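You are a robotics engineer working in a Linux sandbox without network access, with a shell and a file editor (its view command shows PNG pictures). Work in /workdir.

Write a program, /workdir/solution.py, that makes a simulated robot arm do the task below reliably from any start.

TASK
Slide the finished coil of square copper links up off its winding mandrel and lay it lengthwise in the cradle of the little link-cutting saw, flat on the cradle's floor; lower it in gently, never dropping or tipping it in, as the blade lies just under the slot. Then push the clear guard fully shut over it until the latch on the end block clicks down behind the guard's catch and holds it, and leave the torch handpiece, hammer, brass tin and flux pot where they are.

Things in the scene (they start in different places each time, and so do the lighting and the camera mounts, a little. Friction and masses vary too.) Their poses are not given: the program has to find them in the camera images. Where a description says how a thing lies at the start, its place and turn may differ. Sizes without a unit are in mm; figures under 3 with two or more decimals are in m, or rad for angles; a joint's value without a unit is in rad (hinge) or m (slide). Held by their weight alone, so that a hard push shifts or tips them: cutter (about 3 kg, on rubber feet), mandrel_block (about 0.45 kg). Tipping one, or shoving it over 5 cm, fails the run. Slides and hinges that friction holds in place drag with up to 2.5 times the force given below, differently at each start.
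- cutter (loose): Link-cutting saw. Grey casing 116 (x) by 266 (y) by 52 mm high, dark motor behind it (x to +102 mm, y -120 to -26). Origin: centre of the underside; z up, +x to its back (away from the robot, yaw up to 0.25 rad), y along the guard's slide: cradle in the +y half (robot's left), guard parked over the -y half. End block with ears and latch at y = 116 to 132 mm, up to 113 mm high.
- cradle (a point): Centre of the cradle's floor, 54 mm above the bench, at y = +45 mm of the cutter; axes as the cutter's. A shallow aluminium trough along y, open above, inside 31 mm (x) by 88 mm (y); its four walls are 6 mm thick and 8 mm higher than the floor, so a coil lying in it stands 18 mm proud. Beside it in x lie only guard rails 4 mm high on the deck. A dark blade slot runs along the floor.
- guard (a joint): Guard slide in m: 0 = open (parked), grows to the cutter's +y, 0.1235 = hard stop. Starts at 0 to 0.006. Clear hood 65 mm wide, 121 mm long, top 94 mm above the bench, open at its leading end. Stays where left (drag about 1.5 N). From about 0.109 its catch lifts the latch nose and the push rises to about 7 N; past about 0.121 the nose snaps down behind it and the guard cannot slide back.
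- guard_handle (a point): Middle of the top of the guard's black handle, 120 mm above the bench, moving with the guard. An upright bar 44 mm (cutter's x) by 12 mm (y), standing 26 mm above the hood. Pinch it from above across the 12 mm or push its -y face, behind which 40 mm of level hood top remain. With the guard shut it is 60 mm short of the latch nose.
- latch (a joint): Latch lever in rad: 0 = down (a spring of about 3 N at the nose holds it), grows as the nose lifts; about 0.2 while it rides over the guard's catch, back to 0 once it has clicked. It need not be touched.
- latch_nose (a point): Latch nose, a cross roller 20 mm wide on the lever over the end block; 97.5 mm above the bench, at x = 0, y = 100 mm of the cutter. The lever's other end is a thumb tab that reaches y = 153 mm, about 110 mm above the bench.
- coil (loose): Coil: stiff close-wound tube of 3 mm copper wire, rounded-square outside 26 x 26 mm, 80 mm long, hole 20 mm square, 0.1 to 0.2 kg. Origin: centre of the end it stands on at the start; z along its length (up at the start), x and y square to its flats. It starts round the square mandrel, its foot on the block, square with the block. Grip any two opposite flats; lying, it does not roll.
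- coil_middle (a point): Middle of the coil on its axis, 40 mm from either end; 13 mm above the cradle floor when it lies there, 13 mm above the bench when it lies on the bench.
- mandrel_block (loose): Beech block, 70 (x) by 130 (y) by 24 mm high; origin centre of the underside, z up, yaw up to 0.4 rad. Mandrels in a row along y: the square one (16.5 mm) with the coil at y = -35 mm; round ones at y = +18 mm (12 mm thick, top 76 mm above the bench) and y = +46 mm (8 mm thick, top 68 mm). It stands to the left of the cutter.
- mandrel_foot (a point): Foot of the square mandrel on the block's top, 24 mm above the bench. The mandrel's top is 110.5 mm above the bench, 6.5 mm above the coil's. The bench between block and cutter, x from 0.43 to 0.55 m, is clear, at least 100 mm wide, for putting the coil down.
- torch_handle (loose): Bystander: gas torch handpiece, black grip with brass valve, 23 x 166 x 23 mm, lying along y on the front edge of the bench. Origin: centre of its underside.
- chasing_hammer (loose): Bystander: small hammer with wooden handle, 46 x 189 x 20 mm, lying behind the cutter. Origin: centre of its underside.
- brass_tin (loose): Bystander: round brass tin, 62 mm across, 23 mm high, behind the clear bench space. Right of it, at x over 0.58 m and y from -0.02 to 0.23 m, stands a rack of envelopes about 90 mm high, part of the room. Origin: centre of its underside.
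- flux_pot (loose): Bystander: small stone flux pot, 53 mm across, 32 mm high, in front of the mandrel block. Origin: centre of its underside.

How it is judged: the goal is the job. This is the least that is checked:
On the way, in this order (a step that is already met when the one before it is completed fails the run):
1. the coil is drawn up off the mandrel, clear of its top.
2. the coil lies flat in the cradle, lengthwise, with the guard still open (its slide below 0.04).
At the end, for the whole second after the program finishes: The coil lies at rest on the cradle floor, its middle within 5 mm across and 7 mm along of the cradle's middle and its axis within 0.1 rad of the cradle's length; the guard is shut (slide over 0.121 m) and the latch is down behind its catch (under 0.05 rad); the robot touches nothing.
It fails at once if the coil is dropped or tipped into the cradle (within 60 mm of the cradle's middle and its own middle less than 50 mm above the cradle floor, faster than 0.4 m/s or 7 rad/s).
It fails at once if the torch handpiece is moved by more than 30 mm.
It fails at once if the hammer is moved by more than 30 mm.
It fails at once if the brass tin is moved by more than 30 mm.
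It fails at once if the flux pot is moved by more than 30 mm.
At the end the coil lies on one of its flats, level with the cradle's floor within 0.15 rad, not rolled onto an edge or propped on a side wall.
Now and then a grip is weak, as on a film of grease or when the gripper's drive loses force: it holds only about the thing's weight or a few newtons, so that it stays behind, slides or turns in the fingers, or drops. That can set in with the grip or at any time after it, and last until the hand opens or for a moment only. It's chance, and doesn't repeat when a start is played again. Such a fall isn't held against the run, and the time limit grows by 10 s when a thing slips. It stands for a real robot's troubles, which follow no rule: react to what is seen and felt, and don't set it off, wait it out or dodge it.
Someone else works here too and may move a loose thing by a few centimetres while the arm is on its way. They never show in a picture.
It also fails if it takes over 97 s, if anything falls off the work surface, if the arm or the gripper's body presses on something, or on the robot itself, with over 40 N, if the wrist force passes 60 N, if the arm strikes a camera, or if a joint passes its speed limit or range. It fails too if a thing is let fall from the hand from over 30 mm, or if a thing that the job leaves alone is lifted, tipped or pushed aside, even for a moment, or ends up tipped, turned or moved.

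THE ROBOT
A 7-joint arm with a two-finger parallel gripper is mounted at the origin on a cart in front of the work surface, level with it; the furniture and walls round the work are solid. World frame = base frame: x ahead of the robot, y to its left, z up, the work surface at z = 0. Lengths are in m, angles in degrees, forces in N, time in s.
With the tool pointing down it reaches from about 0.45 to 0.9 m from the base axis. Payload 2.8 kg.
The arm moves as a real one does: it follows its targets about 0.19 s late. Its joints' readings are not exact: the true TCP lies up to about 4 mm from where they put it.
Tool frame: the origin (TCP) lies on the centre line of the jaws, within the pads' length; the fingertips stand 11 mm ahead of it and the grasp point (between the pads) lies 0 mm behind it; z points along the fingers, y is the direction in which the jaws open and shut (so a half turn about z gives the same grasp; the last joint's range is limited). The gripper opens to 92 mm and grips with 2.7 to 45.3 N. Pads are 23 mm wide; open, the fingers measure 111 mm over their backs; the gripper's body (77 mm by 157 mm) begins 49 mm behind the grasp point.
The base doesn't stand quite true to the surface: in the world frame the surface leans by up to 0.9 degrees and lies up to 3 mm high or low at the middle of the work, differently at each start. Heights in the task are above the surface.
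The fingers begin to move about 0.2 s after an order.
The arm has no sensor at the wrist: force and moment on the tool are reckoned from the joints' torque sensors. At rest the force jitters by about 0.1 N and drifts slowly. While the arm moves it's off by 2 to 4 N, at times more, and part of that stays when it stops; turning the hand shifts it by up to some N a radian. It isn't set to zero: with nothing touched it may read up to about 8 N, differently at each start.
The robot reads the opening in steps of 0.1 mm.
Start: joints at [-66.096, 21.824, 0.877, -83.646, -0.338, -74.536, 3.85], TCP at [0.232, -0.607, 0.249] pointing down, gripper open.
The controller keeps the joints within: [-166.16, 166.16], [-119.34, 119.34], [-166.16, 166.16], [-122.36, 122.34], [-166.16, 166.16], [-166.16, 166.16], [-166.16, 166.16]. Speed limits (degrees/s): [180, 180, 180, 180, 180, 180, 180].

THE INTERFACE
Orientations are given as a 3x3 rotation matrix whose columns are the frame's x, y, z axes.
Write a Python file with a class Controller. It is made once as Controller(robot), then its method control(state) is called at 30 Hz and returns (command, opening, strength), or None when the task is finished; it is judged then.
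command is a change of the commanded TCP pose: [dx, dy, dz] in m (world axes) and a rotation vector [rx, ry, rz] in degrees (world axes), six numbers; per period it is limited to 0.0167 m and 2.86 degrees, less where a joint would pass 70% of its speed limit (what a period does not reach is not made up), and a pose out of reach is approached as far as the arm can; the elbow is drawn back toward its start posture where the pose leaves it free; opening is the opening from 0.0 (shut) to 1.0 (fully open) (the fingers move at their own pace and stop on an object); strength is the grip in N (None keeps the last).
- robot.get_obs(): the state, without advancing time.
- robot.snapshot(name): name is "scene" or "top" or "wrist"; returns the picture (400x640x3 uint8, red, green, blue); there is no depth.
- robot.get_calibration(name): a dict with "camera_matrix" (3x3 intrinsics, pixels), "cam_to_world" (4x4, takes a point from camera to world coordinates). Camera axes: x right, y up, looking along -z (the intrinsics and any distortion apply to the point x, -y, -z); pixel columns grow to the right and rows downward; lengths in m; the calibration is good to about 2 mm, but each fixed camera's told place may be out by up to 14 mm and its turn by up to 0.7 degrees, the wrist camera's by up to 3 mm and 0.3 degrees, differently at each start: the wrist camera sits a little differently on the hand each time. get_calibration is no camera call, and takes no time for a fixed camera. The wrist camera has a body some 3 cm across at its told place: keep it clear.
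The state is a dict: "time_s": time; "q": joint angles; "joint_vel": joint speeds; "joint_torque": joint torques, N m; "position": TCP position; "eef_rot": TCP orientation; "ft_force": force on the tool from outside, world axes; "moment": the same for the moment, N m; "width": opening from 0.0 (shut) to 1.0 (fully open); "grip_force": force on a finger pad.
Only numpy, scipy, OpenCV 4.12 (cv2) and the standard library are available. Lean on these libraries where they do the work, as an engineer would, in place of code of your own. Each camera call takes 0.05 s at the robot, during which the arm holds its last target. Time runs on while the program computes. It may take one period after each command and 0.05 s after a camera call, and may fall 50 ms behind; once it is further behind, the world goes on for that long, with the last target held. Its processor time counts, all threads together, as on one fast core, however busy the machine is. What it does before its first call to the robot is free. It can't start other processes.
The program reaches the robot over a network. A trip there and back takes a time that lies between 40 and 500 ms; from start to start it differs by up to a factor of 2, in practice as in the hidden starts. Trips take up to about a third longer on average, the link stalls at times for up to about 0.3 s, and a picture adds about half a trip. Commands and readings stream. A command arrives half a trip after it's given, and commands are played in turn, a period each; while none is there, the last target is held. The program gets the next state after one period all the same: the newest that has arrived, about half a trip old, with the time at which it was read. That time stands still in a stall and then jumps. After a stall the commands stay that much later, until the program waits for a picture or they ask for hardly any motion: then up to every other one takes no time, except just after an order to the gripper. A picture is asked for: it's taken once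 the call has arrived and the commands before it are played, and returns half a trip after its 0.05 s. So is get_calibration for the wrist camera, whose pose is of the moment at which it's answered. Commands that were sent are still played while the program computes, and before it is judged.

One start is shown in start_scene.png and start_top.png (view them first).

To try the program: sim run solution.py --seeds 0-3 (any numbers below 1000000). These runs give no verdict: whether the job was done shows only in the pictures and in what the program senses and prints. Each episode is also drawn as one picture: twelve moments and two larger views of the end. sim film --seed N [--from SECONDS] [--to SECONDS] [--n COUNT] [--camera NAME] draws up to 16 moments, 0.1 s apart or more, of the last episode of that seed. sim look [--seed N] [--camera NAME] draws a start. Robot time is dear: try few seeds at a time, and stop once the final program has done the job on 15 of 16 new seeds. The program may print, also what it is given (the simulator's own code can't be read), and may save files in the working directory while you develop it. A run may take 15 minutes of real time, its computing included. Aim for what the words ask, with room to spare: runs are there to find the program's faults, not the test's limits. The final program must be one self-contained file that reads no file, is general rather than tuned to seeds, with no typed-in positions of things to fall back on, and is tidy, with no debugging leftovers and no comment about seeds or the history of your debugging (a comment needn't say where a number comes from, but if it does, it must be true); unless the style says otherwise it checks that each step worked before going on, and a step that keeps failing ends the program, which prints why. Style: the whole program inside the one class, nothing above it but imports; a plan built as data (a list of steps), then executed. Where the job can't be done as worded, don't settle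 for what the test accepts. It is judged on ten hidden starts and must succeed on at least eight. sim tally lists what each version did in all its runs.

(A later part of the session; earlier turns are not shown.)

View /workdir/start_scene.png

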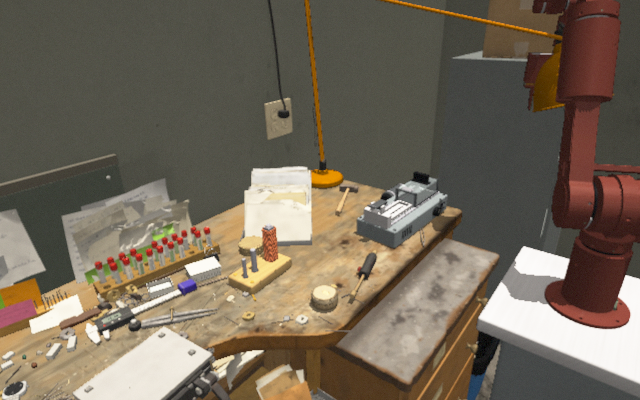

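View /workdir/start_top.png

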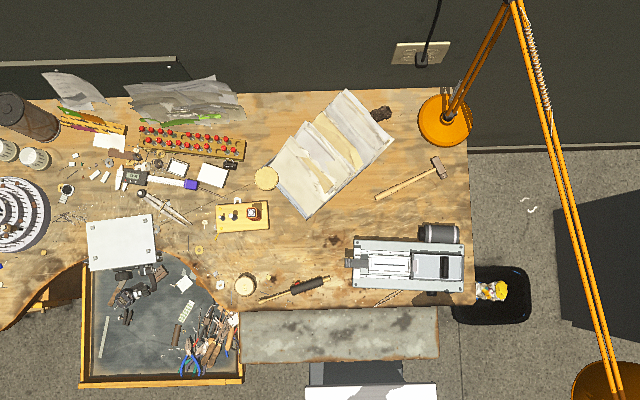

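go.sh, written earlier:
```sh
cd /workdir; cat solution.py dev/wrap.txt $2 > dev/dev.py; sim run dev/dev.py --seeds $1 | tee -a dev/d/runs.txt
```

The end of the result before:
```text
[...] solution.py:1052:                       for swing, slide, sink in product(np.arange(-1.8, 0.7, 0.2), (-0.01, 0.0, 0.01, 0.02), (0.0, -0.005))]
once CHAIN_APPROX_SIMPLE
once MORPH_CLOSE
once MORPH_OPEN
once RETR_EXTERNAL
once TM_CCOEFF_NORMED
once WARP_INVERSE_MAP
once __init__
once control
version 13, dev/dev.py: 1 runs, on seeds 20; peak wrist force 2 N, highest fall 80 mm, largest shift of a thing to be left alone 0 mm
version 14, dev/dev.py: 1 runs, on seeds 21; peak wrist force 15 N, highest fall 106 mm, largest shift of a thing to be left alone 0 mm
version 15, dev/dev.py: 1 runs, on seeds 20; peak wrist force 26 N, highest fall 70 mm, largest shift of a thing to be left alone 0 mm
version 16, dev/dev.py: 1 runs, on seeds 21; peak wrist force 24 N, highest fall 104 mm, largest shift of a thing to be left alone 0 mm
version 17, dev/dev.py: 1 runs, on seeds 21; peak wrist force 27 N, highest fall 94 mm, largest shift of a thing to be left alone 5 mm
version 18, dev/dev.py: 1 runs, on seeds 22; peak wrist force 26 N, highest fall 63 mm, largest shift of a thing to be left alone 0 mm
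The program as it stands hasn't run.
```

```bash
cd /workdir && cat > /tmp/e.py <<'EOF'
from dev.ed import *
rep('''(-0.044, -0.06))) for side in (-1, 1)]''','''(-0.044, -0.06)))
                  for side in (-1, 1)]''')
rep('''f_scale=radius / 3, max_nfev=8, ftol=1e-3)''','''f_scale=radius / 3,
                                max_nfev=8, ftol=1e-3)''')
rep('''self.redness, 0.2)], (14, 8, 4, 3))''','''self.redness, 0.2)],
            (14, 8, 4, 3))''')
rep('''        shade = self.rectify(view, view.image.mean(axis=2), plane, np.array([-0.018, first]), (144, 680), pitch).mean(axis=1)
''','''        strip = self.rectify(view, view.image, plane, np.array([-0.018, first]), (144, 680), pitch)
        shade = strip.mean(axis=(1, 2))
''')
rep('''                        moments = cv2.moments(np.maximum(patch - patch.max() / 2, 0))
                        centre = place + np.array([moments["m10"], moments["m01"]]) / moments["m00"] - np.array(window) // 2
''','''                        centre = place + self.centroid(np.maximum(patch - patch.max() / 2, 0)) - np.array(window) // 2
''')
rep('''    @staticmethod
    def hues(rgb):''','''    @staticmethod
    def centroid(patch):
        moments = cv2.moments(patch)
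        return np.array([moments["m10"], moments["m01"]]) / moments["m00"]

    @staticmethod
    def hues(rgb):''')
rep('''        return np.array([(end, y, z) for end in (-self.OUTLINE_HALF_LENGTH, self.OUTLINE_HALF_LENGTH) for y, z in section])''',
'''        return np.array([(end * self.OUTLINE_HALF_LENGTH, y, z) for end in (-1, 1) for y, z in section])''')
rep('''            scale = np.linalg.norm(place - view.camera[:3, 3]) / view.matrix[0, 0]
            if 0.3 < place[0] < 0.75 and -0.27 < place[1] < 0.55 and 0.0004 < cv2.contourArea(outline) * scale ** 2 < 0.008:
''','''            area = cv2.contourArea(outline) * (np.linalg.norm(place - view.camera[:3, 3]) / view.matrix[0, 0]) ** 2
            if 0.3 < place[0] < 0.75 and -0.27 < place[1] < 0.55 and 0.0004 < area < 0.008:
''')
rep('''            moments = cv2.moments(outline)
            centre = np.array([moments["m10"], moments["m01"]]) / moments["m00"]
            length = 0.5 * np.arctan2(2 * moments["mu11"], moments["mu20"] - moments["mu02"])
            along = self.unproject(view, centre + (np.cos(length), np.sin(length)), 0.0) - self.unproject(view, centre, 0.0)
''','''            centre, moments = self.centroid(outline), cv2.moments(outline)
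            slant = 0.5 * np.arctan2(2 * moments["mu11"], moments["mu20"] - moments["mu02"])
            beside = centre + (np.cos(slant), np.sin(slant))
            along = self.unproject(view, beside, 0.0) - self.unproject(view, centre, 0.0)
''')
rep('''            starts = [view.hand @ self.pose(pitch=swing) @ self.held @ self.pose((slide, 0, sink))
                      for swing, slide, sink in product(np.arange(-1.8, 0.7, 0.2), (-0.01, 0.0, 0.01, 0.02), (0.0, -0.005))]
''','''            slips = product(np.arange(-1.8, 0.7, 0.2), (-0.01, 0.0, 0.01, 0.02), (0.0, -0.005))
            starts = [view.hand @ self.pose(pitch=swing) @ self.held @ self.pose((slide, 0, sink))
                      for swing, slide, sink in slips]
''')
save()
EOF
PYTHONPATH=. python3 /tmp/e.py; awk 'length>120{print FILENAME":"NR": "$0}' solution.py; python3 dev/t9.py && sim run solution.py --seeds 100-103 | tee -a dev/d/final.txt
```

```text
('direct', (array([0., 0.]), 14, 12)) 0.029271364212036133
('direct', (array([17.,  8.]), 24, 23))
Counter({'direct': 103, 'relay': 3, 'nograsp': 2})
seed 100: ran (57.41 s, 0.79 s of it while the program computed)
  peaks (forces smoothed over 0.04 s; joint_speed as a share of its limit): {'wrist_N': 25.27, 'joint_speed': 0.46}
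  printed:
    56.0 s: the coil is in the cradle and the guard is shut at 123.5 mm, past the latch.
seed 101: ran (57.96 s, 0.8 s of it while the program computed)
  peaks (forces smoothed over 0.04 s; joint_speed as a share of its limit): {'wrist_N': 26.65, 'joint_speed': 0.35}
  printed:
    56.5 s: the coil is in the cradle and the guard is shut at 123.5 mm, past the latch.
seed 102: ran (62.28 s, 0.75 s of it while the program computed)
  peaks (forces smoothed over 0.04 s; joint_speed as a share of its limit): {'wrist_N': 27.22, 'joint_speed': 0.39}; upsets: ['cutter was moved 26 mm at 5.0 s']
  printed:
    30.4 s: could not carry the coil to the saw: it slipped out of the fingers
    60.9 s: the coil is in the cradle and the guard is shut at 125.2 mm, past the latch.
seed 103: ran (48.64 s, 1.1 s of it while the program computed)
  peaks (forces smoothed over 0.04 s; joint_speed as a share of its limit): {'wrist_N': 4.27, 'joint_speed': 0.41}; upsets: ['cutter was moved 18 mm at 5.2 s']
  printed:
    42.6 s: could not check the coil's seat: the copper in view does not have the coil's shape
    44.4 s: could not grip the standing coil: there is no room for the hand
    45.7 s: could not grip the standing coil: there is no room for the hand
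    47.3 s: could not grip the standing coil: there is no room for the hand
    Stopped: 'grip the standing coil' failed 3 times.
seed 100 drawn, picture: /workdir/pics/film_40_100.png
seed 101 drawn, picture: /workdir/pics/film_40_101.png
seed 102 drawn, picture: /workdir/pics/film_40_102.png
seed 103 drawn, picture: /workdir/pics/film_40_103.png
4 run
```

View /workdir/pics/film_40_103.png

View /workdir/pics/film_40_102.png

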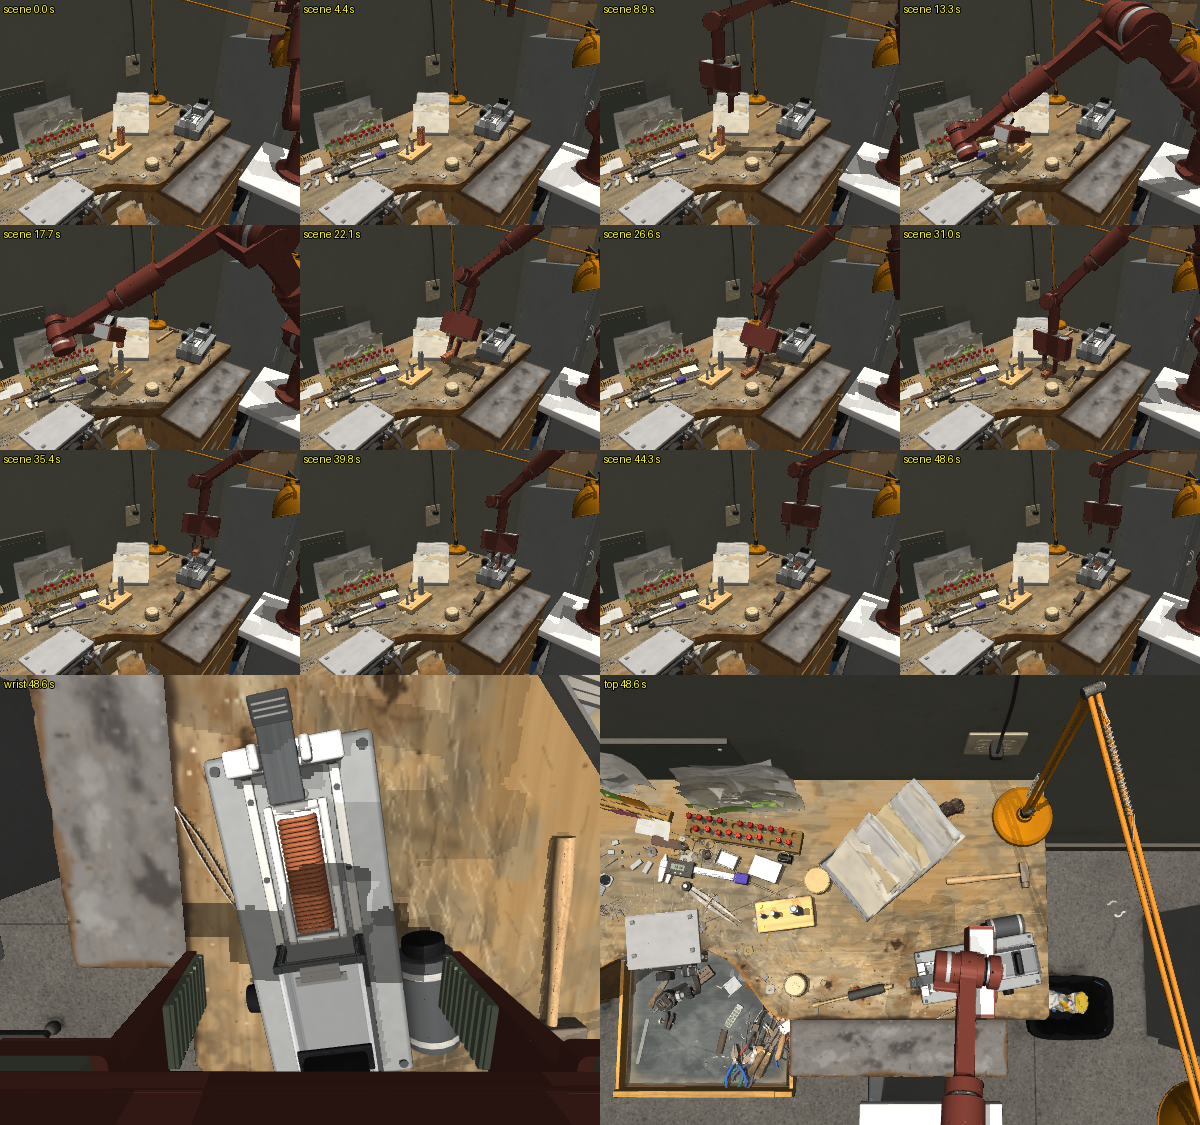

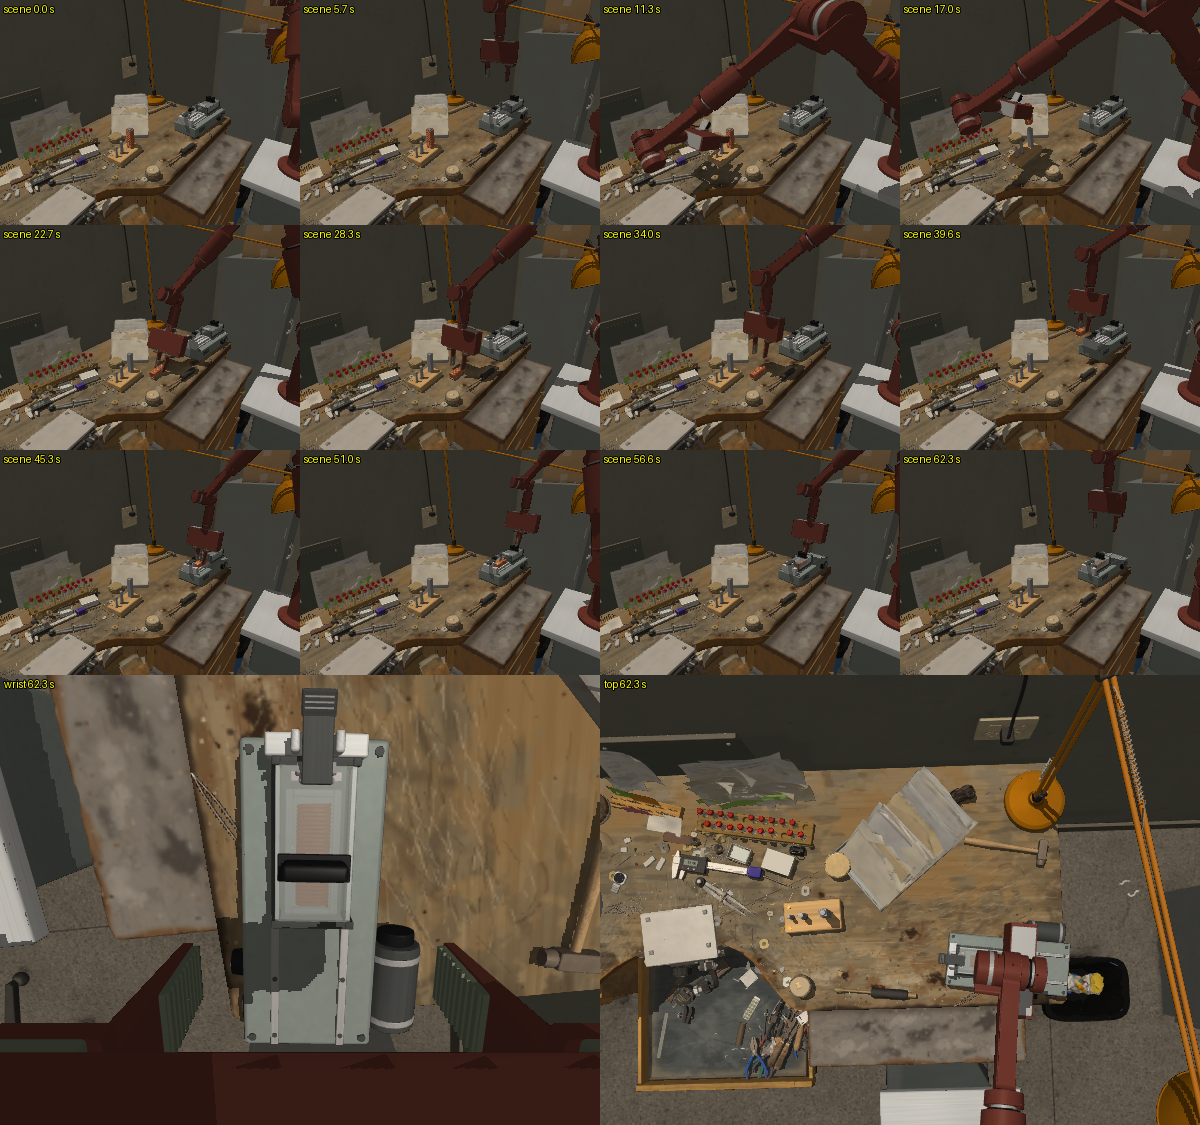

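```bash
cd /workdir && bash dev/go.sh 103
```

```text
seed 103: ran (59.37 s, 1.64 s of it while the program computed)
  peaks (forces smoothed over 0.04 s; joint_speed as a share of its limit): {'wrist_N': 11.22, 'joint_speed': 0.41}; upsets: ['cutter was moved 18 mm at 5.2 s']
  printed:
    key 94be1c8d
    6.4 find saw  saw 449.6 -102.3 -5.9 9.9 -0.0 -0.0
    9.2 find coil  coil 576.0 293.7 54.3 8.0 90.0 0.0
    15.1 grip standing coil  coil 575.5 294.2 60.5 98.0 90.0 0.0 tcp/coil -20.0 0.0 7.5 0.0 -25.8 0.0 w 26.0
    17.6 draw coil up  tcp/coil -17.7 0.0 4.6 0.0 -25.8 0.0 w 26.0
       touch -1.0
    26.3 lay coil on bench  coil 490.0 224.5 8.9 90.0 0.0 0.0
    31.5 grip lying coil  coil 490.5 221.8 8.9 89.3 0.0 0.0 tcp/coil -0.0 0.0 11.1 0.0 -5.7 0.0 w 25.8
    35.4 carry coil to saw  saw 449.5 -102.6 -6.9 10.2 -0.0 -0.0 tcp/coil -0.1 0.0 11.1 0.0 -5.7 0.0 w 26.0
       touch -2.2
    40.6 lower coil into cradle  coil/saw -0.8 45.1 64.9 89.9 -0.1 0.1
    42.7 s: could not check the coil's seat: the copper in view does not have the coil's shape
    44.4 find coil  coil 443.3 -71.2 49.0 -80.6 37.2 0.3
    50.9 s: could not grip the lying coil: it is no longer where it was seen
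    55.2 find coil  coil 444.3 -78.2 39.5 8.8 90.0 0.0
    55.2 s: could not grip the standing coil: there is no room for the hand
    56.8 find coil  coil 444.9 -80.8 31.9 8.9 90.0 0.0
    56.8 s: could not grip the standing coil: there is no room for the hand
    57.8 find coil  coil 437.0 -36.7 20.5 10.0 90.0 0.0
    57.8 s: could not grip the standing coil: there is no room for the hand
    Stopped: 'grip the standing coil' failed 3 times.
    agree [21, 11, 9, 12]
seed 103 drawn, picture: /workdir/pics/film_41_103.png
1 run
```

```bash
cd /workdir && cat > dev/t13.py <<'EOF'
import pickle,cv2,numpy as np,sys,glob,warnings
warnings.simplefilter('ignore')
sys.path.insert(0,'.')
from solution import Controller as C
c=C.__new__(C)
L,V=pickle.load(open('dev/d/r_94be1c8d.pkl','rb'))
ims=[]
for v in V:
    if v['st']['time_s']>42 and len(ims)<4:
        view=C.View(v['img'].astype('f4'),v['K'],v['cam'],v['hand'],v['free'])
        im=v['img'].copy();cv2.drawContours(im,c.copper_blobs(view)[:4],-1,(0,255,255),1)
        red,yellow=c.hues(cv2.GaussianBlur(view.image,None,1.0))
        m=np.dstack([(red-.35*yellow>.22),(yellow>.4*red),(yellow<1.3*red)]).astype('u1')*255
        ims.append(np.vstack([im[:,160:480],m[:,160:480]]))
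        if len(ims)==1:
            for y in range(130,270,6): print(y,v['img'][y,310],red[y,310].round(2),yellow[y,310].round(2))
cv2.imwrite('/tmp/a.png',cv2.resize(np.hstack(ims)[...,::-1],None,fx=1.4,fy=1.4))
EOF
python3 dev/t13.py
```

View /tmp/a.png

```text
130 [209 213 207] -0.02 0.02
136 [220 225 220] -0.02 0.01
142 [197 206 195] -0.02 0.03
148 [206 212 201] -0.02 0.03
154 [212 215 208] -0.01 0.03
160 [206 213 200] -0.02 0.04
166 [206 213 200] -0.02 0.03
172 [206 208 202] -0.02 0.03
178 [207 210 200] -0.02 0.03
184 [212 215 205] -0.01 0.03
190 [202 205 195] -0.02 0.04
196 [123 126 119] -0.02 0.04
202 [124 124 121] -0.01 0.04
208 [143 145 138] -0.02 0.04
214 [139 141 133] -0.02 0.05
220 [142 142 139] -0.02 0.04
226 [142 145 136] -0.02 0.04
232 [95 97 96] -0.02 0.03
238 [92 97 92] -0.04 0.04
244 [93 95 93] -0.02 0.03
250 [75 77 75] -0.03 0.03
256 [122 128 122] -0.03 0.04
262 [143 149 143] -0.02 0.04
268 [138 143 132] -0.01 0.06
```

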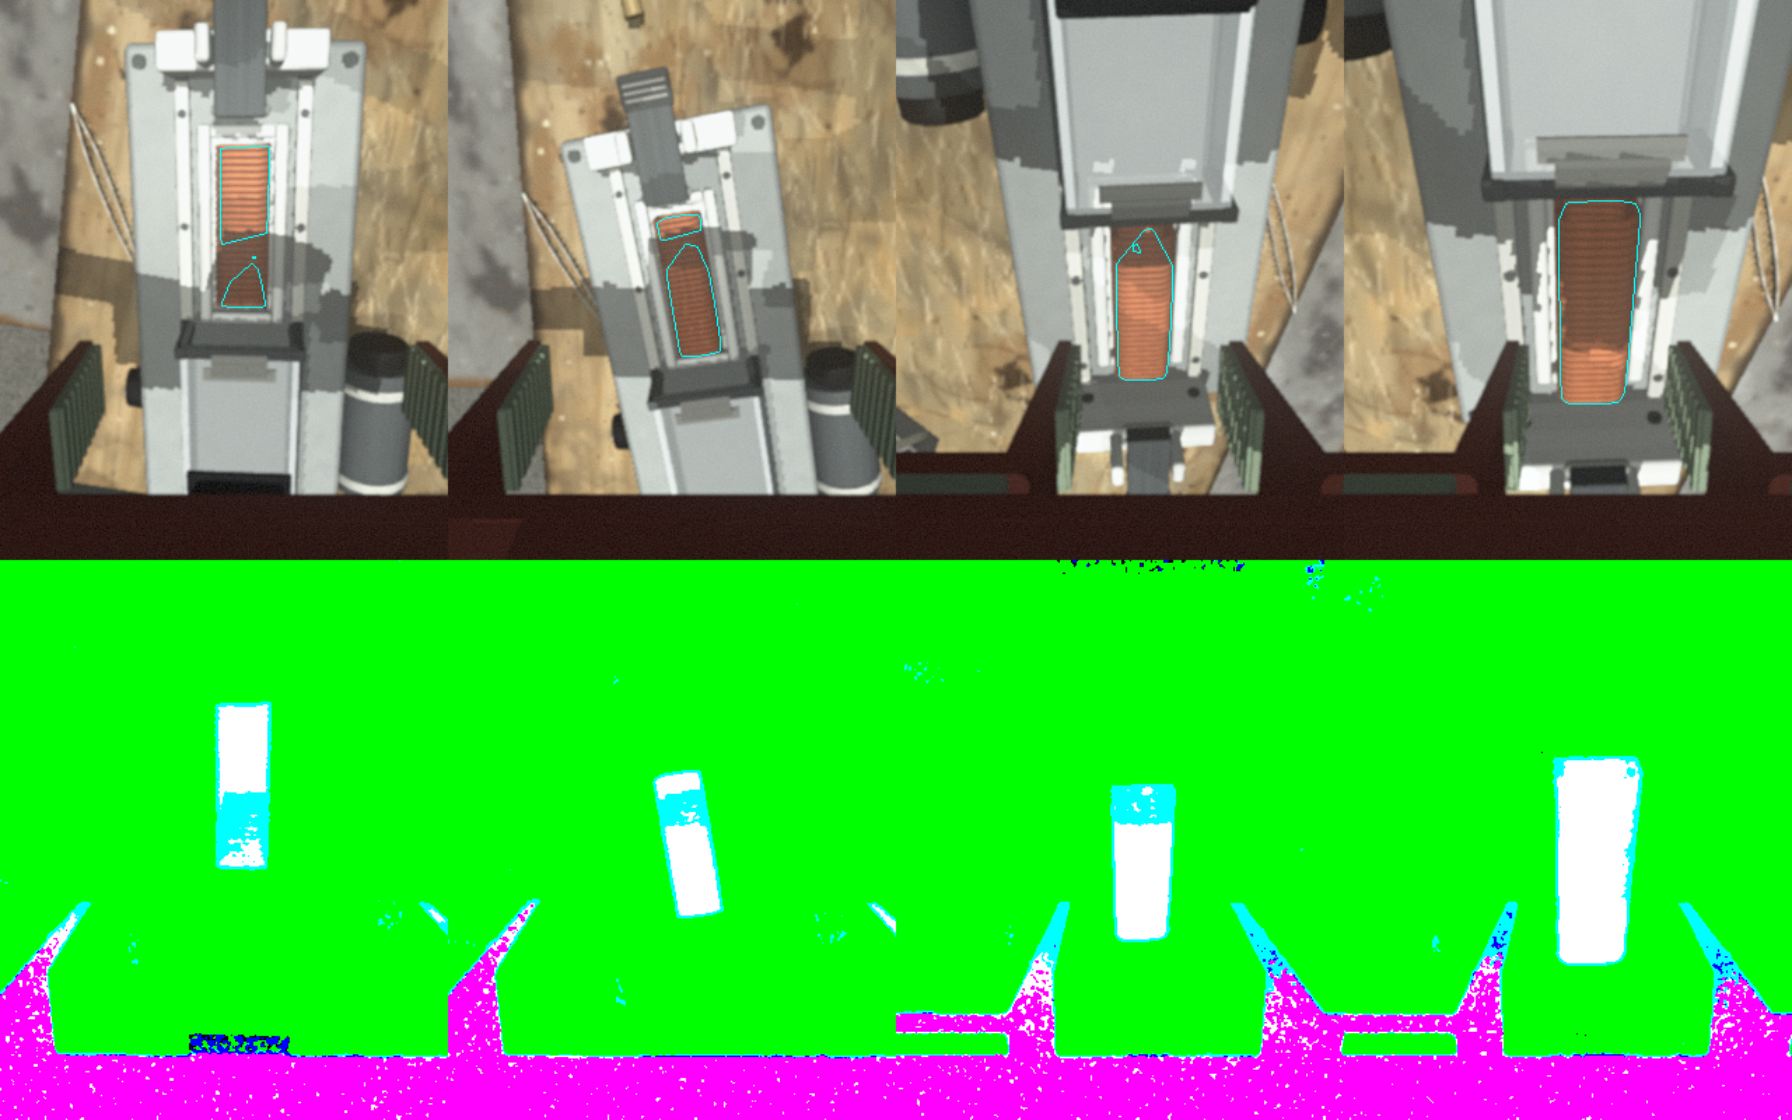

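```bash
cd /workdir && cat > dev/t14.py <<'EOF'
import pickle,cv2,numpy as np,sys,glob,warnings
warnings.simplefilter('ignore')
sys.path.insert(0,'.')
from solution import Controller as C
c=C.__new__(C)
for f in sorted(glob.glob('dev/d/r_*.pkl')):
    L,V=pickle.load(open(f,'rb'))
    lo=[];bl=[];rat=[];bg=[]
    for v in V[1:]:
        if 'free' not in v: continue
        view=C.View(v['img'].astype('f4'),v['K'],v['cam'],v['hand'],v['free'])
        b=cv2.GaussianBlur(view.image,None,1.0);red,yellow=c.hues(b);cp=red-.35*yellow
        bl.append(np.percentile(cv2.blur(view.image,(7,7))[...,2],0.5))
        P=None
        if v['held'] is not None: P=v['hand']@v['held']
        elif 'lying' in v['step'] and v['st']['time_s']<40 or 'seat' in v['step']: P=v['coil']
        if P is None: continue
        m=np.zeros((400,640),'u1');c.fill(m,c.project(view,c.apply(P,c.coil_shape())),1)
        i=(cv2.erode(m,np.ones((21,21)))*v['free'])>0;o=((1-cv2.dilate(m,np.ones((31,31))))*cv2.erode(v['free'],np.ones((9,9))))>0
        if i.sum()<100: continue
        lo.append(np.percentile(cp[i],5));rat.append(np.percentile((yellow/red)[i],(2,98)))
        bg.append([(o&(cp>t)&(yellow>.4*red)&(yellow<1.3*red)).sum() for t in (.22,.15,.10)])
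    if lo: print(f[8:16],'black %.0f..%.0f'%(min(bl),max(bl)),'coil lo %.2f'%min(lo),'ratio %.2f %.2f'%(np.min(rat),np.max(rat)),'bg px',np.max(bg,0))
EOF
python3 dev/t14.py
```

```text
0553df17 black 23..32 coil lo 0.26 ratio 0.71 1.08 bg px [ 528  739 1365]
15d32320 black 14..23 coil lo 0.30 ratio 0.74 0.91 bg px [  42  126 1543]
17cf46bc black 14..26 coil lo 0.34 ratio 0.69 0.79 bg px [ 415  658 1695]
20e5c9c3 black 13..23 coil lo 0.26 ratio 0.83 1.11 bg px [1191 1586 2029]
259a59ad black 16..27 coil lo 0.14 ratio 0.67 1.52 bg px [ 215  450 1916]
56915898 black 19..39 coil lo 0.33 ratio 0.66 0.83 bg px [ 244 1279 4529]
5ac0c73f black 12..21 coil lo 0.30 ratio 0.74 1.01 bg px [ 542  889 1427]
69c577a8 black 14..21 coil lo 0.34 ratio 0.68 0.88 bg px [  52 1028 2683]
719314fa black 23..30 coil lo 0.31 ratio 0.70 0.96 bg px [  32 2828 6586]
94be1c8d black 16..28 coil lo 0.19 ratio 0.62 0.88 bg px [ 61  95 241]
ad7b33ab black 15..27 coil lo 0.33 ratio 0.68 0.82 bg px [  46   72 1376]
dd9eb586 black 12..21 coil lo 0.19 ratio 0.84 1.30 bg px [ 20  86 822]
e8494abe black 15..25 coil lo 0.20 ratio 0.73 1.28 bg px [  81  191 1492]
ed262547 black 23..36 coil lo 0.30 ratio 0.60 2.61 bg px [ 139  245 1429]
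```

```bash
cd /workdir && cat > dev/t14.py <<'EOF'
import pickle,cv2,numpy as np,sys,glob,warnings
warnings.simplefilter('ignore')
sys.path.insert(0,'.')
from solution import Controller as C
import matplotlib;matplotlib.use('Agg');import matplotlib.pyplot as plt
c=C.__new__(C)
fig,ax=plt.subplots(3,5,figsize=(19,11));ax=iter(ax.ravel())
for f in sorted(glob.glob('dev/d/r_*.pkl')):
    L,V=pickle.load(open(f,'rb'))
    I=[];O=[]
    for v in V[1:]:
        if 'free' not in v: continue
        view=C.View(v['img'].astype('f4'),v['K'],v['cam'],v['hand'],v['free'])
        b=cv2.GaussianBlur(view.image,None,1.0);h=np.dstack(c.hues(b))
        P=None
        if v['held'] is not None: P=v['hand']@v['held']
        elif ('lying' in v['step'] and v['st']['time_s']<34) or 'seat' in v['step'] or 'standing' in v['step'] and v['st']['time_s']<18: P=v['coil']
        if P is None: continue
        m=np.zeros((400,640),'u1');c.fill(m,c.project(view,c.apply(P,c.coil_shape())),1)
        i=(cv2.erode(m,np.ones((21,21)))*v['free'])>0;o=((cv2.dilate(m,np.ones((151,151)))-cv2.dilate(m,np.ones((41,41))))*cv2.erode(v['free'],np.ones((9,9))))>0
        if 'standing' not in v['step']: I.append(h[i][::3])
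        O.append(h[o][::7])
    if not I: continue
    a=next(ax);I=np.vstack(I);O=np.vstack(O);a.plot(O[:,1],O[:,0],'b,',I[:,1],I[:,0],'r,');a.set_title(f[8:16]);y=np.array([0,1.2])
    a.plot(y,.22+.35*y,'k',y,.15+.35*y,'g',y,y/1.3,'k');a.set_xlim(-.1,1.1);a.set_ylim(-.1,1.)
plt.tight_layout();plt.savefig('/tmp/b.png')
EOF
python3 dev/t14.py
```

View /tmp/b.png

```text
Traceback (most recent call last):
  File "/workdir/dev/t14.py", line 5, in <module>
    import matplotlib;matplotlib.use('Agg');import matplotlib.pyplot as plt
    ^^^^^^^^^^^^^^^^^
ModuleNotFoundError: No module named 'matplotlib'
```

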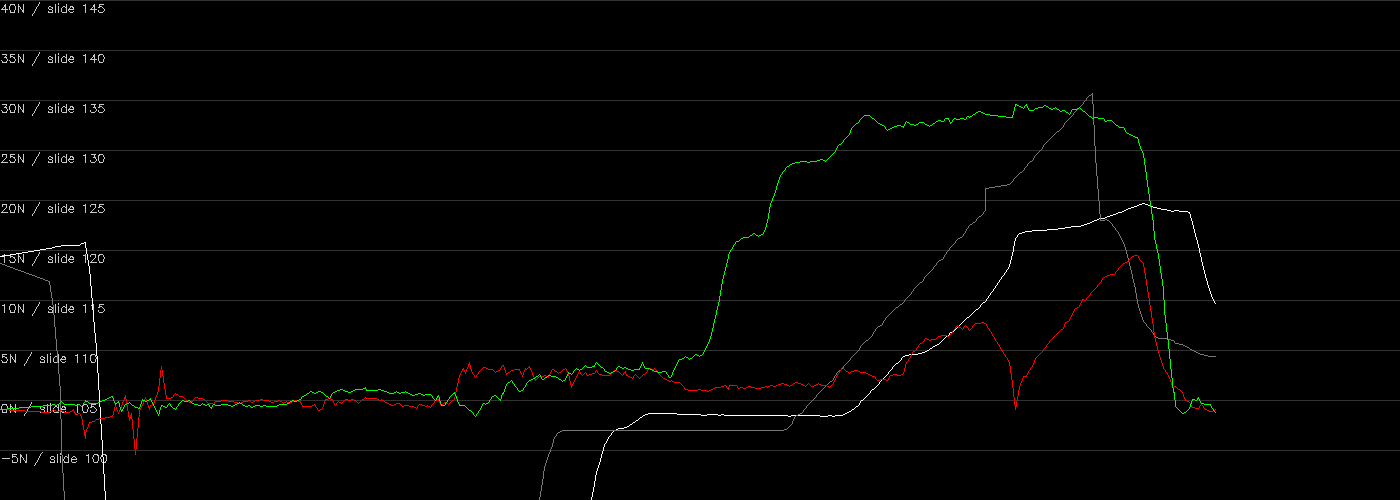

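```bash
cd /workdir && python3 - <<'EOF'
s=open('dev/t14.py').read()
s=s.replace("import matplotlib;matplotlib.use('Agg');import matplotlib.pyplot as plt\n","").replace("fig,ax=plt.subplots(3,5,figsize=(19,11));ax=iter(ax.ravel())","T=[]")
s=s[:s.index("    a=next(ax)")]+'''    im=np.full((360,360,3),255,'u1');px=lambda y,r:(int((y+.1)*300),int(359-(r+.1)*300))
    for D,col in((np.vstack(O),(255,0,0)),(np.vstack(I),(0,0,255))):
        q=np.clip(((D+.1)*300).astype(int),0,359);im[359-q[:,0],q[:,1]]=col
    for a,b,col in((.22,.35,(0,0,0)),(.15,.35,(0,160,0)),(0,1/1.3,(0,0,0))): cv2.line(im,px(0,a),px(1.1,a+1.1*b),col)
    cv2.putText(im,f[8:16],(5,15),0,.5,0);T.append(im)
T+=[T[0]*0]*(15-len(T));cv2.imwrite('/tmp/b.png',np.vstack([np.hstack(T[i:i+5]) for i in(0,5,10)]))
'''
open('dev/t14.py','w').write(s)
EOF
python3 dev/t14.py
```

View /tmp/b.png

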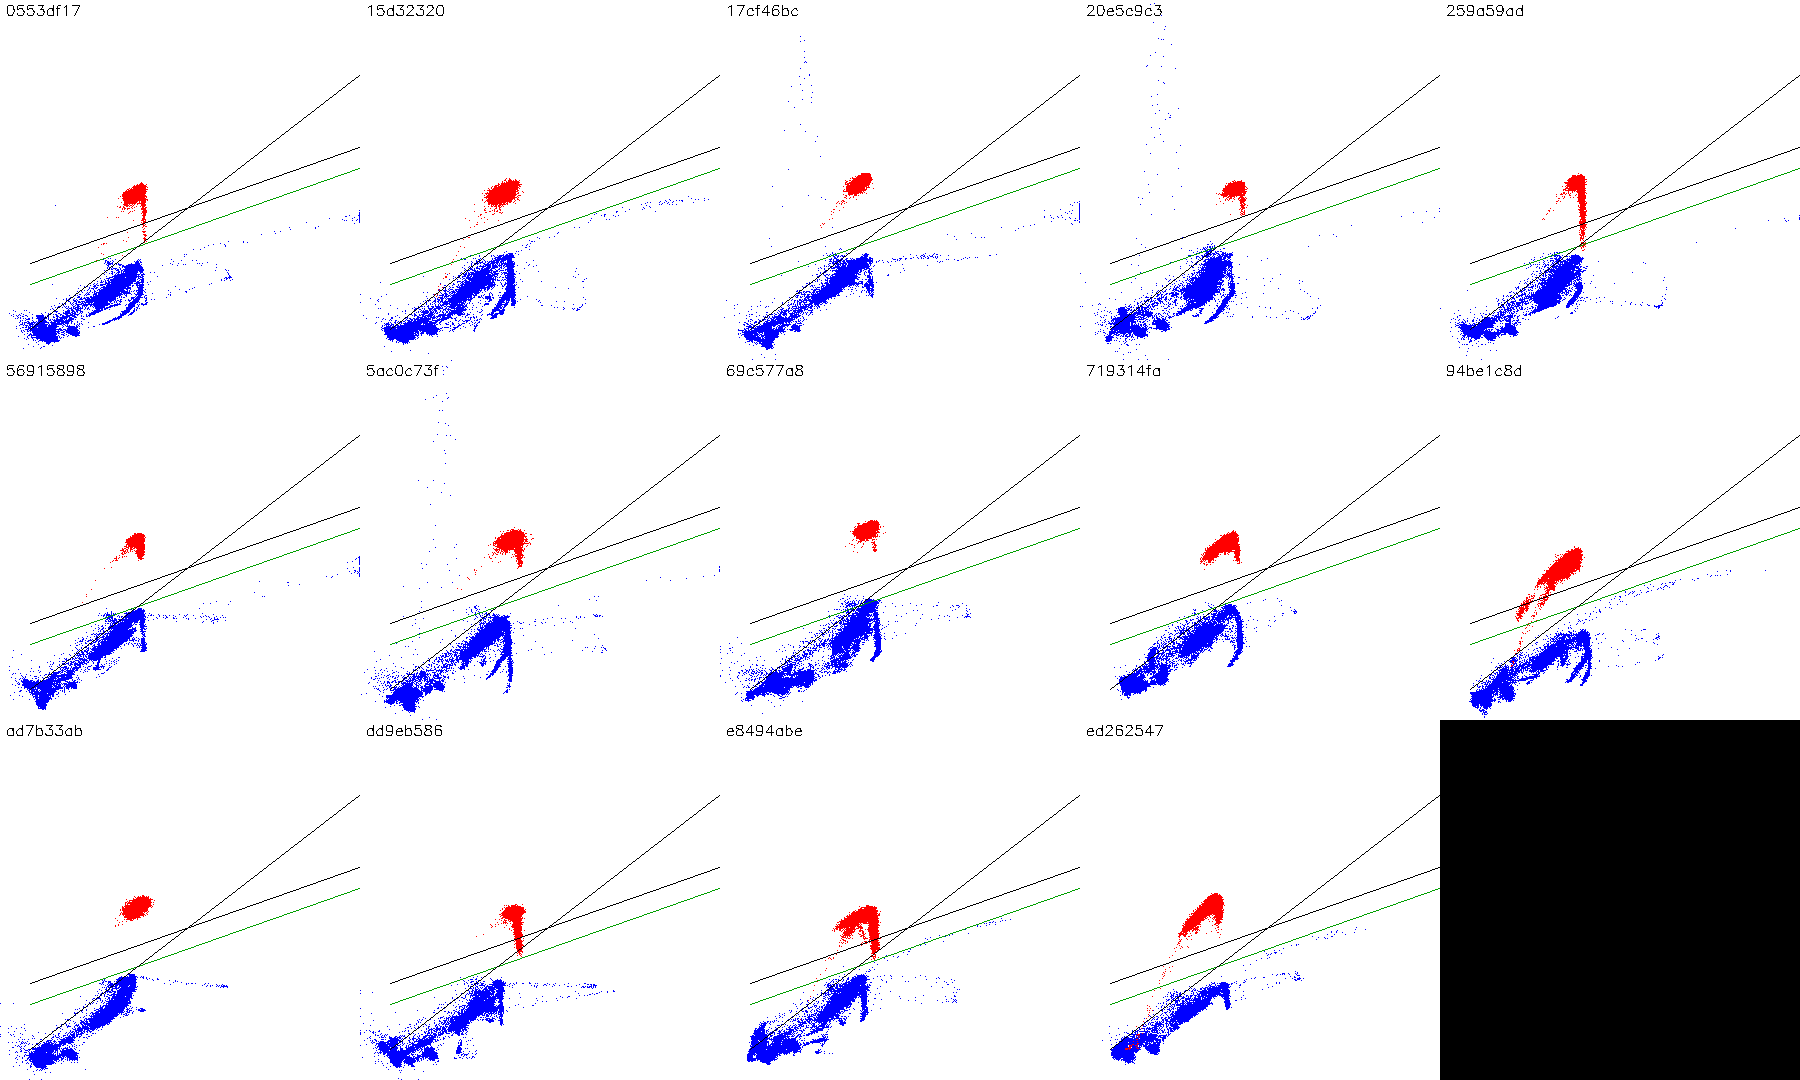

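```bash
cd /workdir && cp solution.py dev/sol_v19.py && cat > /tmp/e.py <<'EOF'
from dev.ed import *
rep('''        """Outlines of the copper-coloured patches, largest first."""
''','''        """Outlines of the copper-coloured patches, largest first. The light's colour varies, so
        copper is whatever is clearly redder than the wood in the same picture."""
''')
rep('''        mask = np.uint8((red - 0.35 * yellow > 0.22) & (yellow > 0.4 * red) & (yellow < 1.3 * red)) * view.free
''','''        copper = red - 0.35 * yellow
        wood = np.percentile(copper[(view.free > 0) & (yellow > 0.1) & (copper < 0.2)][::7], 90)
        mask = np.uint8((copper > wood + 0.09) & (yellow > 0.4 * red) & (yellow < 1.3 * red)) * view.free
''')
save()
EOF
PYTHONPATH=. python3 /tmp/e.py; ls dev/d | head -60; cat > dev/t15.py <<'EOF'
import pickle,cv2,numpy as np,sys,glob,warnings
warnings.simplefilter('ignore')
sys.path.insert(0,'.')
from solution import Controller as C
from dev.sol_v19 import Controller as O
for f in sorted(glob.glob('dev/d/r_*.pkl')):
    L,V=pickle.load(open(f,'rb'));rows=[]
    for v in V[2:]:
        if 'free' not in v or 'latch' in v['step']: continue
        r=[]
        for K in (O,C):
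            c=K.__new__(K);view=K.View(v['img'].astype('f4'),v['K'],v['cam'],v['hand'],v['free'])
            c.saw=v['saw'];c.off_mandrel=v['off'];c.block=np.eye(4) if v['coil'] is not None else None;c.guard_pushed=False
            try:
                if v['held'] is not None: c.held=v['held'];P=v['hand']@c.fit_held(view)
                elif 'seat' in v['step']: c.update_saw(view);P=c.recognise_coil(view,c.seat());c.coil=P;assert c.seated()
                elif 'find' in v['step']: P=c.recognise_coil(view)
                else: c.coil=v['coil'];c.coil_views=[];c.track_coil(view);P=c.coil
                r.append(max(c.overlap(view,o,P) for o in c.copper_blobs(view)[:4]))
            except (K.Failure,AssertionError): r.append(0)
        red,yellow=c.hues(cv2.GaussianBlur(view.image,None,1.0));cp=red-.35*yellow
        rows.append((*r,np.percentile(cp[(view.free>0)&(yellow>.1)&(cp<.2)][::7],90)+.09))
    if rows:
        print(f[8:16]);
        for x in np.array(rows).T: print('   ',' '.join('%3d'%(100*a) for a in x))
EOF
python3 dev/t15.py
```

```text
final.txt
p0.pkl
p1.pkl
r_0553df17.pkl
r_15d32320.pkl
r_17cf46bc.pkl
r_20e5c9c3.pkl
r_259a59ad.pkl
r_56915898.pkl
r_5ac0c73f.pkl
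r_69c577a8.pkl
r_719314fa.pkl
r_94be1c8d.pkl
r_ad7b33ab.pkl
r_dd9eb586.pkl
r_e8494abe.pkl
r_ed262547.pkl
runs.txt
s_0553df17.pkl
s_132e4166.pkl
s_15d32320.pkl
s_17cf46bc.pkl
s_20e5c9c3.pkl
s_56915898.pkl
s_69c577a8.pkl
s_719314fa.pkl
s_ad7b33ab.pkl
s_dd9eb586.pkl
s_e8494abe.pkl
s_e9a0a042.pkl
starts.txt
top_0.png
top_1.png
top_10.png
top_11.png
top_2.png
top_3.png
top_4.png
top_5.png
top_6.png
top_7.png
top_8.png
top_9.png
Traceback (most recent call last):
  File "/workdir/dev/t15.py", line 5, in <module>
    from dev.sol_v19 import Controller as O
ModuleNotFoundError: No module named 'dev.sol_v19'; 'dev' is not a package
```

```bash
cd /workdir && sed -i 's/from dev.sol_v19/from sol_v19/' dev/t15.py && python3 dev/t15.py; python3 - <<'EOF'
import pickle
d=pickle.load(open('/workdir/dev/d/s_0553df17.pkl','rb'))
def sh(x,n=0):
    if isinstance(x,dict): return {k:sh(v) for k,v in x.items()}
    if isinstance(x,(list,tuple)): return [sh(v) for v in x[:4]]
    return getattr(x,'shape',type(x))
print(sh(d))
EOF
```

```text
0553df17
     88  86  92  98  95  91  92  98  99  91
     86  83  90  98  95  91  93  98  98  93
     15  13  15  13  14  14  15  15  15  15
15d32320
     89  90  94  95  97  92  93  98  98  91
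     89  85  95  97  96  91  93  98  98  93
     19  15  17  14  17  16  16  17  17  17
17cf46bc
     85  83  89  95  97  95  92  93  98  98  88  90  90  89
     82  80  89  94  97  95  93  94  98  98  88  90  90  90
     16  16  18  17  14  16  16  16  17  17  17  17  17  17
20e5c9c3
     86  94  94  98  97  92  93  98  97  94
     85  91  93  98  97  92  93  98  98  96
     17  15  15  15  17  17  17  17  17  17
259a59ad
     90  91  92  98  98  92  92  91  90  91  91  89  92  92  93  97  96  88
     89  87  90  98  98  92  93  89  88  91  91  89  90  92  94  97  96  89
     17  15  14  14  17  18  17  16  17  18  18  17  17  18  18  17  17  16
56915898
     88  75  93  96  94  93  93  98  98  90
     86  75  92  97  94  94  92  97  98  90
     17  20  19  15  18  18  18  18  18  18
5ac0c73f
     87  87  89  94  97  97  92  92  92  94  92  93  95  91  96  95  97  98  93
     86  86  91  93  99  97  94  92  92  91  91  92  94  91  95  95  98  98  93
     17  16  16  17  15  16  16  17  17  17  17  17  16  17  16  17  18  18  17
69c577a8
     86  88  94  98  96  93  93  98  98  90
     83  86  94  98  97  93  93  98  98  90
     19  18  21  17  19  19  19  19  19  19
719314fa
     91  91  94  97  98  91  92  98  98  92  94  92  93
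     92  89  91  96  97  91  93  97  97  93  93  93  94
     18  16  17  15  18  18  19  18  18  17  18  18  18
94be1c8d
     85  93  95  94  94  88  92  97  97   0  84  70   0  80  76  85
     82  93  93  96  94  89  93  97  98  93  92  78   0  93  88  93
     13  13  13  13  13  13  13  14  15  14  14  14  14  14  14  14
ad7b33ab
     91  92  94  97  97  93  93  98  98  91
     86  90  93  97  98  92  93  98  98  93
     16  20  20  13  18  16  16  15  15  15
dd9eb586
     89  91  93  97  96  93  93  98  98  94
     88  94  93  98  96  93  94  98  98  94
     14  15  17  14  15  14  15  16  16  16
e8494abe
     87  91  93  97  95  93  93  90  92  93  98  98  89
     87  87  93  98  95  94  94  90  93  94  98  98  90
     16  16  19  15  16  16  17  16  16  16  17  18  17
ed262547
     86  91  96  98  89  88  93  93  96  98  94
     83  89  94  97  90  88  92  93  97  98  94
     15  15  15  13  16  15  14  14  15  15  15
[{'time_s': <class 'float'>, 'q': (7,), 'joint_vel': (7,), 'joint_torque': (7,), 'position': (3,), 'eef_rot': (3, 3), 'ft_force': (3,), 'moment': (3,), 'grip_force': <class 'float'>, 'width': <class 'float'>}, {'scene': [(400, 640, 3), {'camera_matrix': (3, 3), 'cam_to_world': (4, 4)}], 'top': [(400, 640, 3), {'camera_matrix': (3, 3), 'cam_to_world': (4, 4)}], 'wrist': [(400, 640, 3), {'camera_matrix': (3, 3), 'cam_to_world': (4, 4)}]}]
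```

```bash
cd /workdir && cat > dev/t16.py <<'EOF'
import pickle,cv2,numpy as np,sys,glob,warnings
warnings.simplefilter('ignore')
sys.path.insert(0,'.')
from solution import Controller as C
from sol_v19 import Controller as O
for f in sorted(glob.glob('dev/d/s_*.pkl')):
    st,D=pickle.load(open(f,'rb'));print(f[8:16],end=' ')
    for cam in ('scene','top'):
        im,cal=D[cam]
        for K in (O,C):
            c=K.__new__(K);ref=None;out=''
            for g,sat in (((1,1,1),1),((.93,1,1.03),.85),((1.07,1,.95),1.1),((1.3,1.3,1.3),1)):
                x=im*np.float32(g);x=np.clip(x.mean(2,keepdims=True)*(1-sat)+sat*x,0,255).astype('f4')
                p=c.spot_coil(K.View(x,cal['camera_matrix'],cal['cam_to_world'],None,np.ones((400,640),'u1')),.064)
                if ref is None: ref=p if p is not None else np.zeros(3);out+='%3d,%3d'%tuple(ref[:2]*1e3)
                else: out+=' ---' if p is None else ' %3d'%(np.linalg.norm(p-ref)*1e3)
            print('|',out,end=' ')
    print()
EOF
python3 dev/t16.py
```

```text
0553df17 | 517,293   2   0   0 | 517,293   0   1   1 |   0,  0 --- --- --- |   0,  0 --- --- --- 
132e4166 | 538,277   0   4   0 | 540,275   2   2   2 |   0,  0 --- 860 --- |   0,  0 --- 860 868 
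15d32320 | 501,339 ---   2   1 | 503,337   1   0   2 |   0,  0 --- --- --- |   0,  0 --- --- --- 
17cf46bc | 525,332   1   1   0 | 526,332   0   1   0 |   0,  0 --- --- --- |   0,  0 --- 415 --- 
20e5c9c3 | 492,285   3   1   1 | 490,285   2   1   0 | 745,432 ---   0 --- | 745,433 ---  13   1 
56915898 | 517,301   0   0   1 | 519,300   2   2   0 |   0,  0 --- 847 --- |   0,  0 --- 847 --- 
69c577a8 | 588,272   2   0   0 | 587,274   2   2   2 | 747,429 ---  11 --- | 744,418 ---   0  11 
719314fa | 541,316   0   0   0 | 541,316   1   1   1 |   0,  0 --- 865 --- |   0,  0 --- 864 865 
ad7b33ab | 558,250   0   0   0 | 558,250   0   0   1 |   0,  0 --- --- --- |   0,  0 --- --- --- 
dd9eb586 | 600,313   1   1   1 | 600,313   0   1   0 |   0,  0 --- 863 877 |   0,  0 --- 863 865 
e8494abe | 578,276   5   0   2 | 577,278   2   2   2 |   0,  0 --- 859 --- |   0,  0 --- 888 858 
e9a0a042 | 520,279   2   1   1 | 520,278   1   1   0 |   0,  0 --- --- --- |   0,  0 --- --- ---
```

```bash
cd /workdir && cat > /tmp/e.py <<'EOF'
from dev.ed import *
rep("from itertools import product","from contextlib import suppress\nfrom itertools import product")
rep("0.3 < place[0] < 0.75","0.3 < place[0] < 0.7")
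between("    def check_seat(self):","    def push_guard(self):",'''    def check_seat(self):
        """Looks at the coil in the cradle, from a second place if the first view leaves doubt."""
        yield from self.rise(0.13)
        self.opening = self.FULL_OPENING
        for place in ((0.0, 0.02, 0.18), (0.015, -0.01, 0.165)):
            yield from self.go([self.saw @ self.hand_pose(place, np.pi / 2)])
            view = self.wrist_view()
            self.update_saw(view)
            with suppress(self.Failure):
                self.coil = self.recognise_coil(view, self.seat())
                if self.seated():
                    return
        raise self.Failure("it is not seen lying flat in the cradle")

''')
save()
EOF
PYTHONPATH=. python3 /tmp/e.py; sim run solution.py --seeds 104-107 | tee -a dev/d/final.txt
```

```text
seed 104: ran (54.1 s, 0.68 s of it while the program computed)
  peaks (forces smoothed over 0.04 s; joint_speed as a share of its limit): {'wrist_N': 27.13, 'joint_speed': 0.44}
  printed:
    52.7 s: the coil is in the cradle and the guard is shut at 122.8 mm, past the latch.
seed 105: ran (56.06 s, 0.72 s of it while the program computed)
  peaks (forces smoothed over 0.04 s; joint_speed as a share of its limit): {'wrist_N': 24.94, 'joint_speed': 0.34}; upsets: ['cutter was moved 29 mm at 32.9 s']
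  printed:
    54.6 s: the coil is in the cradle and the guard is shut at 123.3 mm, past the latch.
seed 106: ran (23.78 s, 0.39 s of it while the program computed)
  peaks (forces smoothed over 0.04 s; joint_speed as a share of its limit): {'wrist_N': 2.65, 'joint_speed': 0.33}
  printed:
    11.5 s: could not grip the standing coil: it is no longer where it was seen
    16.7 s: could not grip the standing coil: it is no longer where it was seen
    22.4 s: could not grip the standing coil: it is no longer where it was seen
    Stopped: 'grip the standing coil' failed 3 times.
seed 107: ran (58.76 s, 0.68 s of it while the program computed)
  peaks (forces smoothed over 0.04 s; joint_speed as a share of its limit): {'wrist_N': 29.07, 'joint_speed': 0.45}
  printed:
    57.3 s: the coil is in the cradle and the guard is shut at 123.3 mm, past the latch.
seed 104 drawn, picture: /workdir/pics/film_45_104.png
seed 105 drawn, picture: /workdir/pics/film_45_105.png
seed 106 drawn, picture: /workdir/pics/film_45_106.png
seed 107 drawn, picture: /workdir/pics/film_45_107.png
4 run
```

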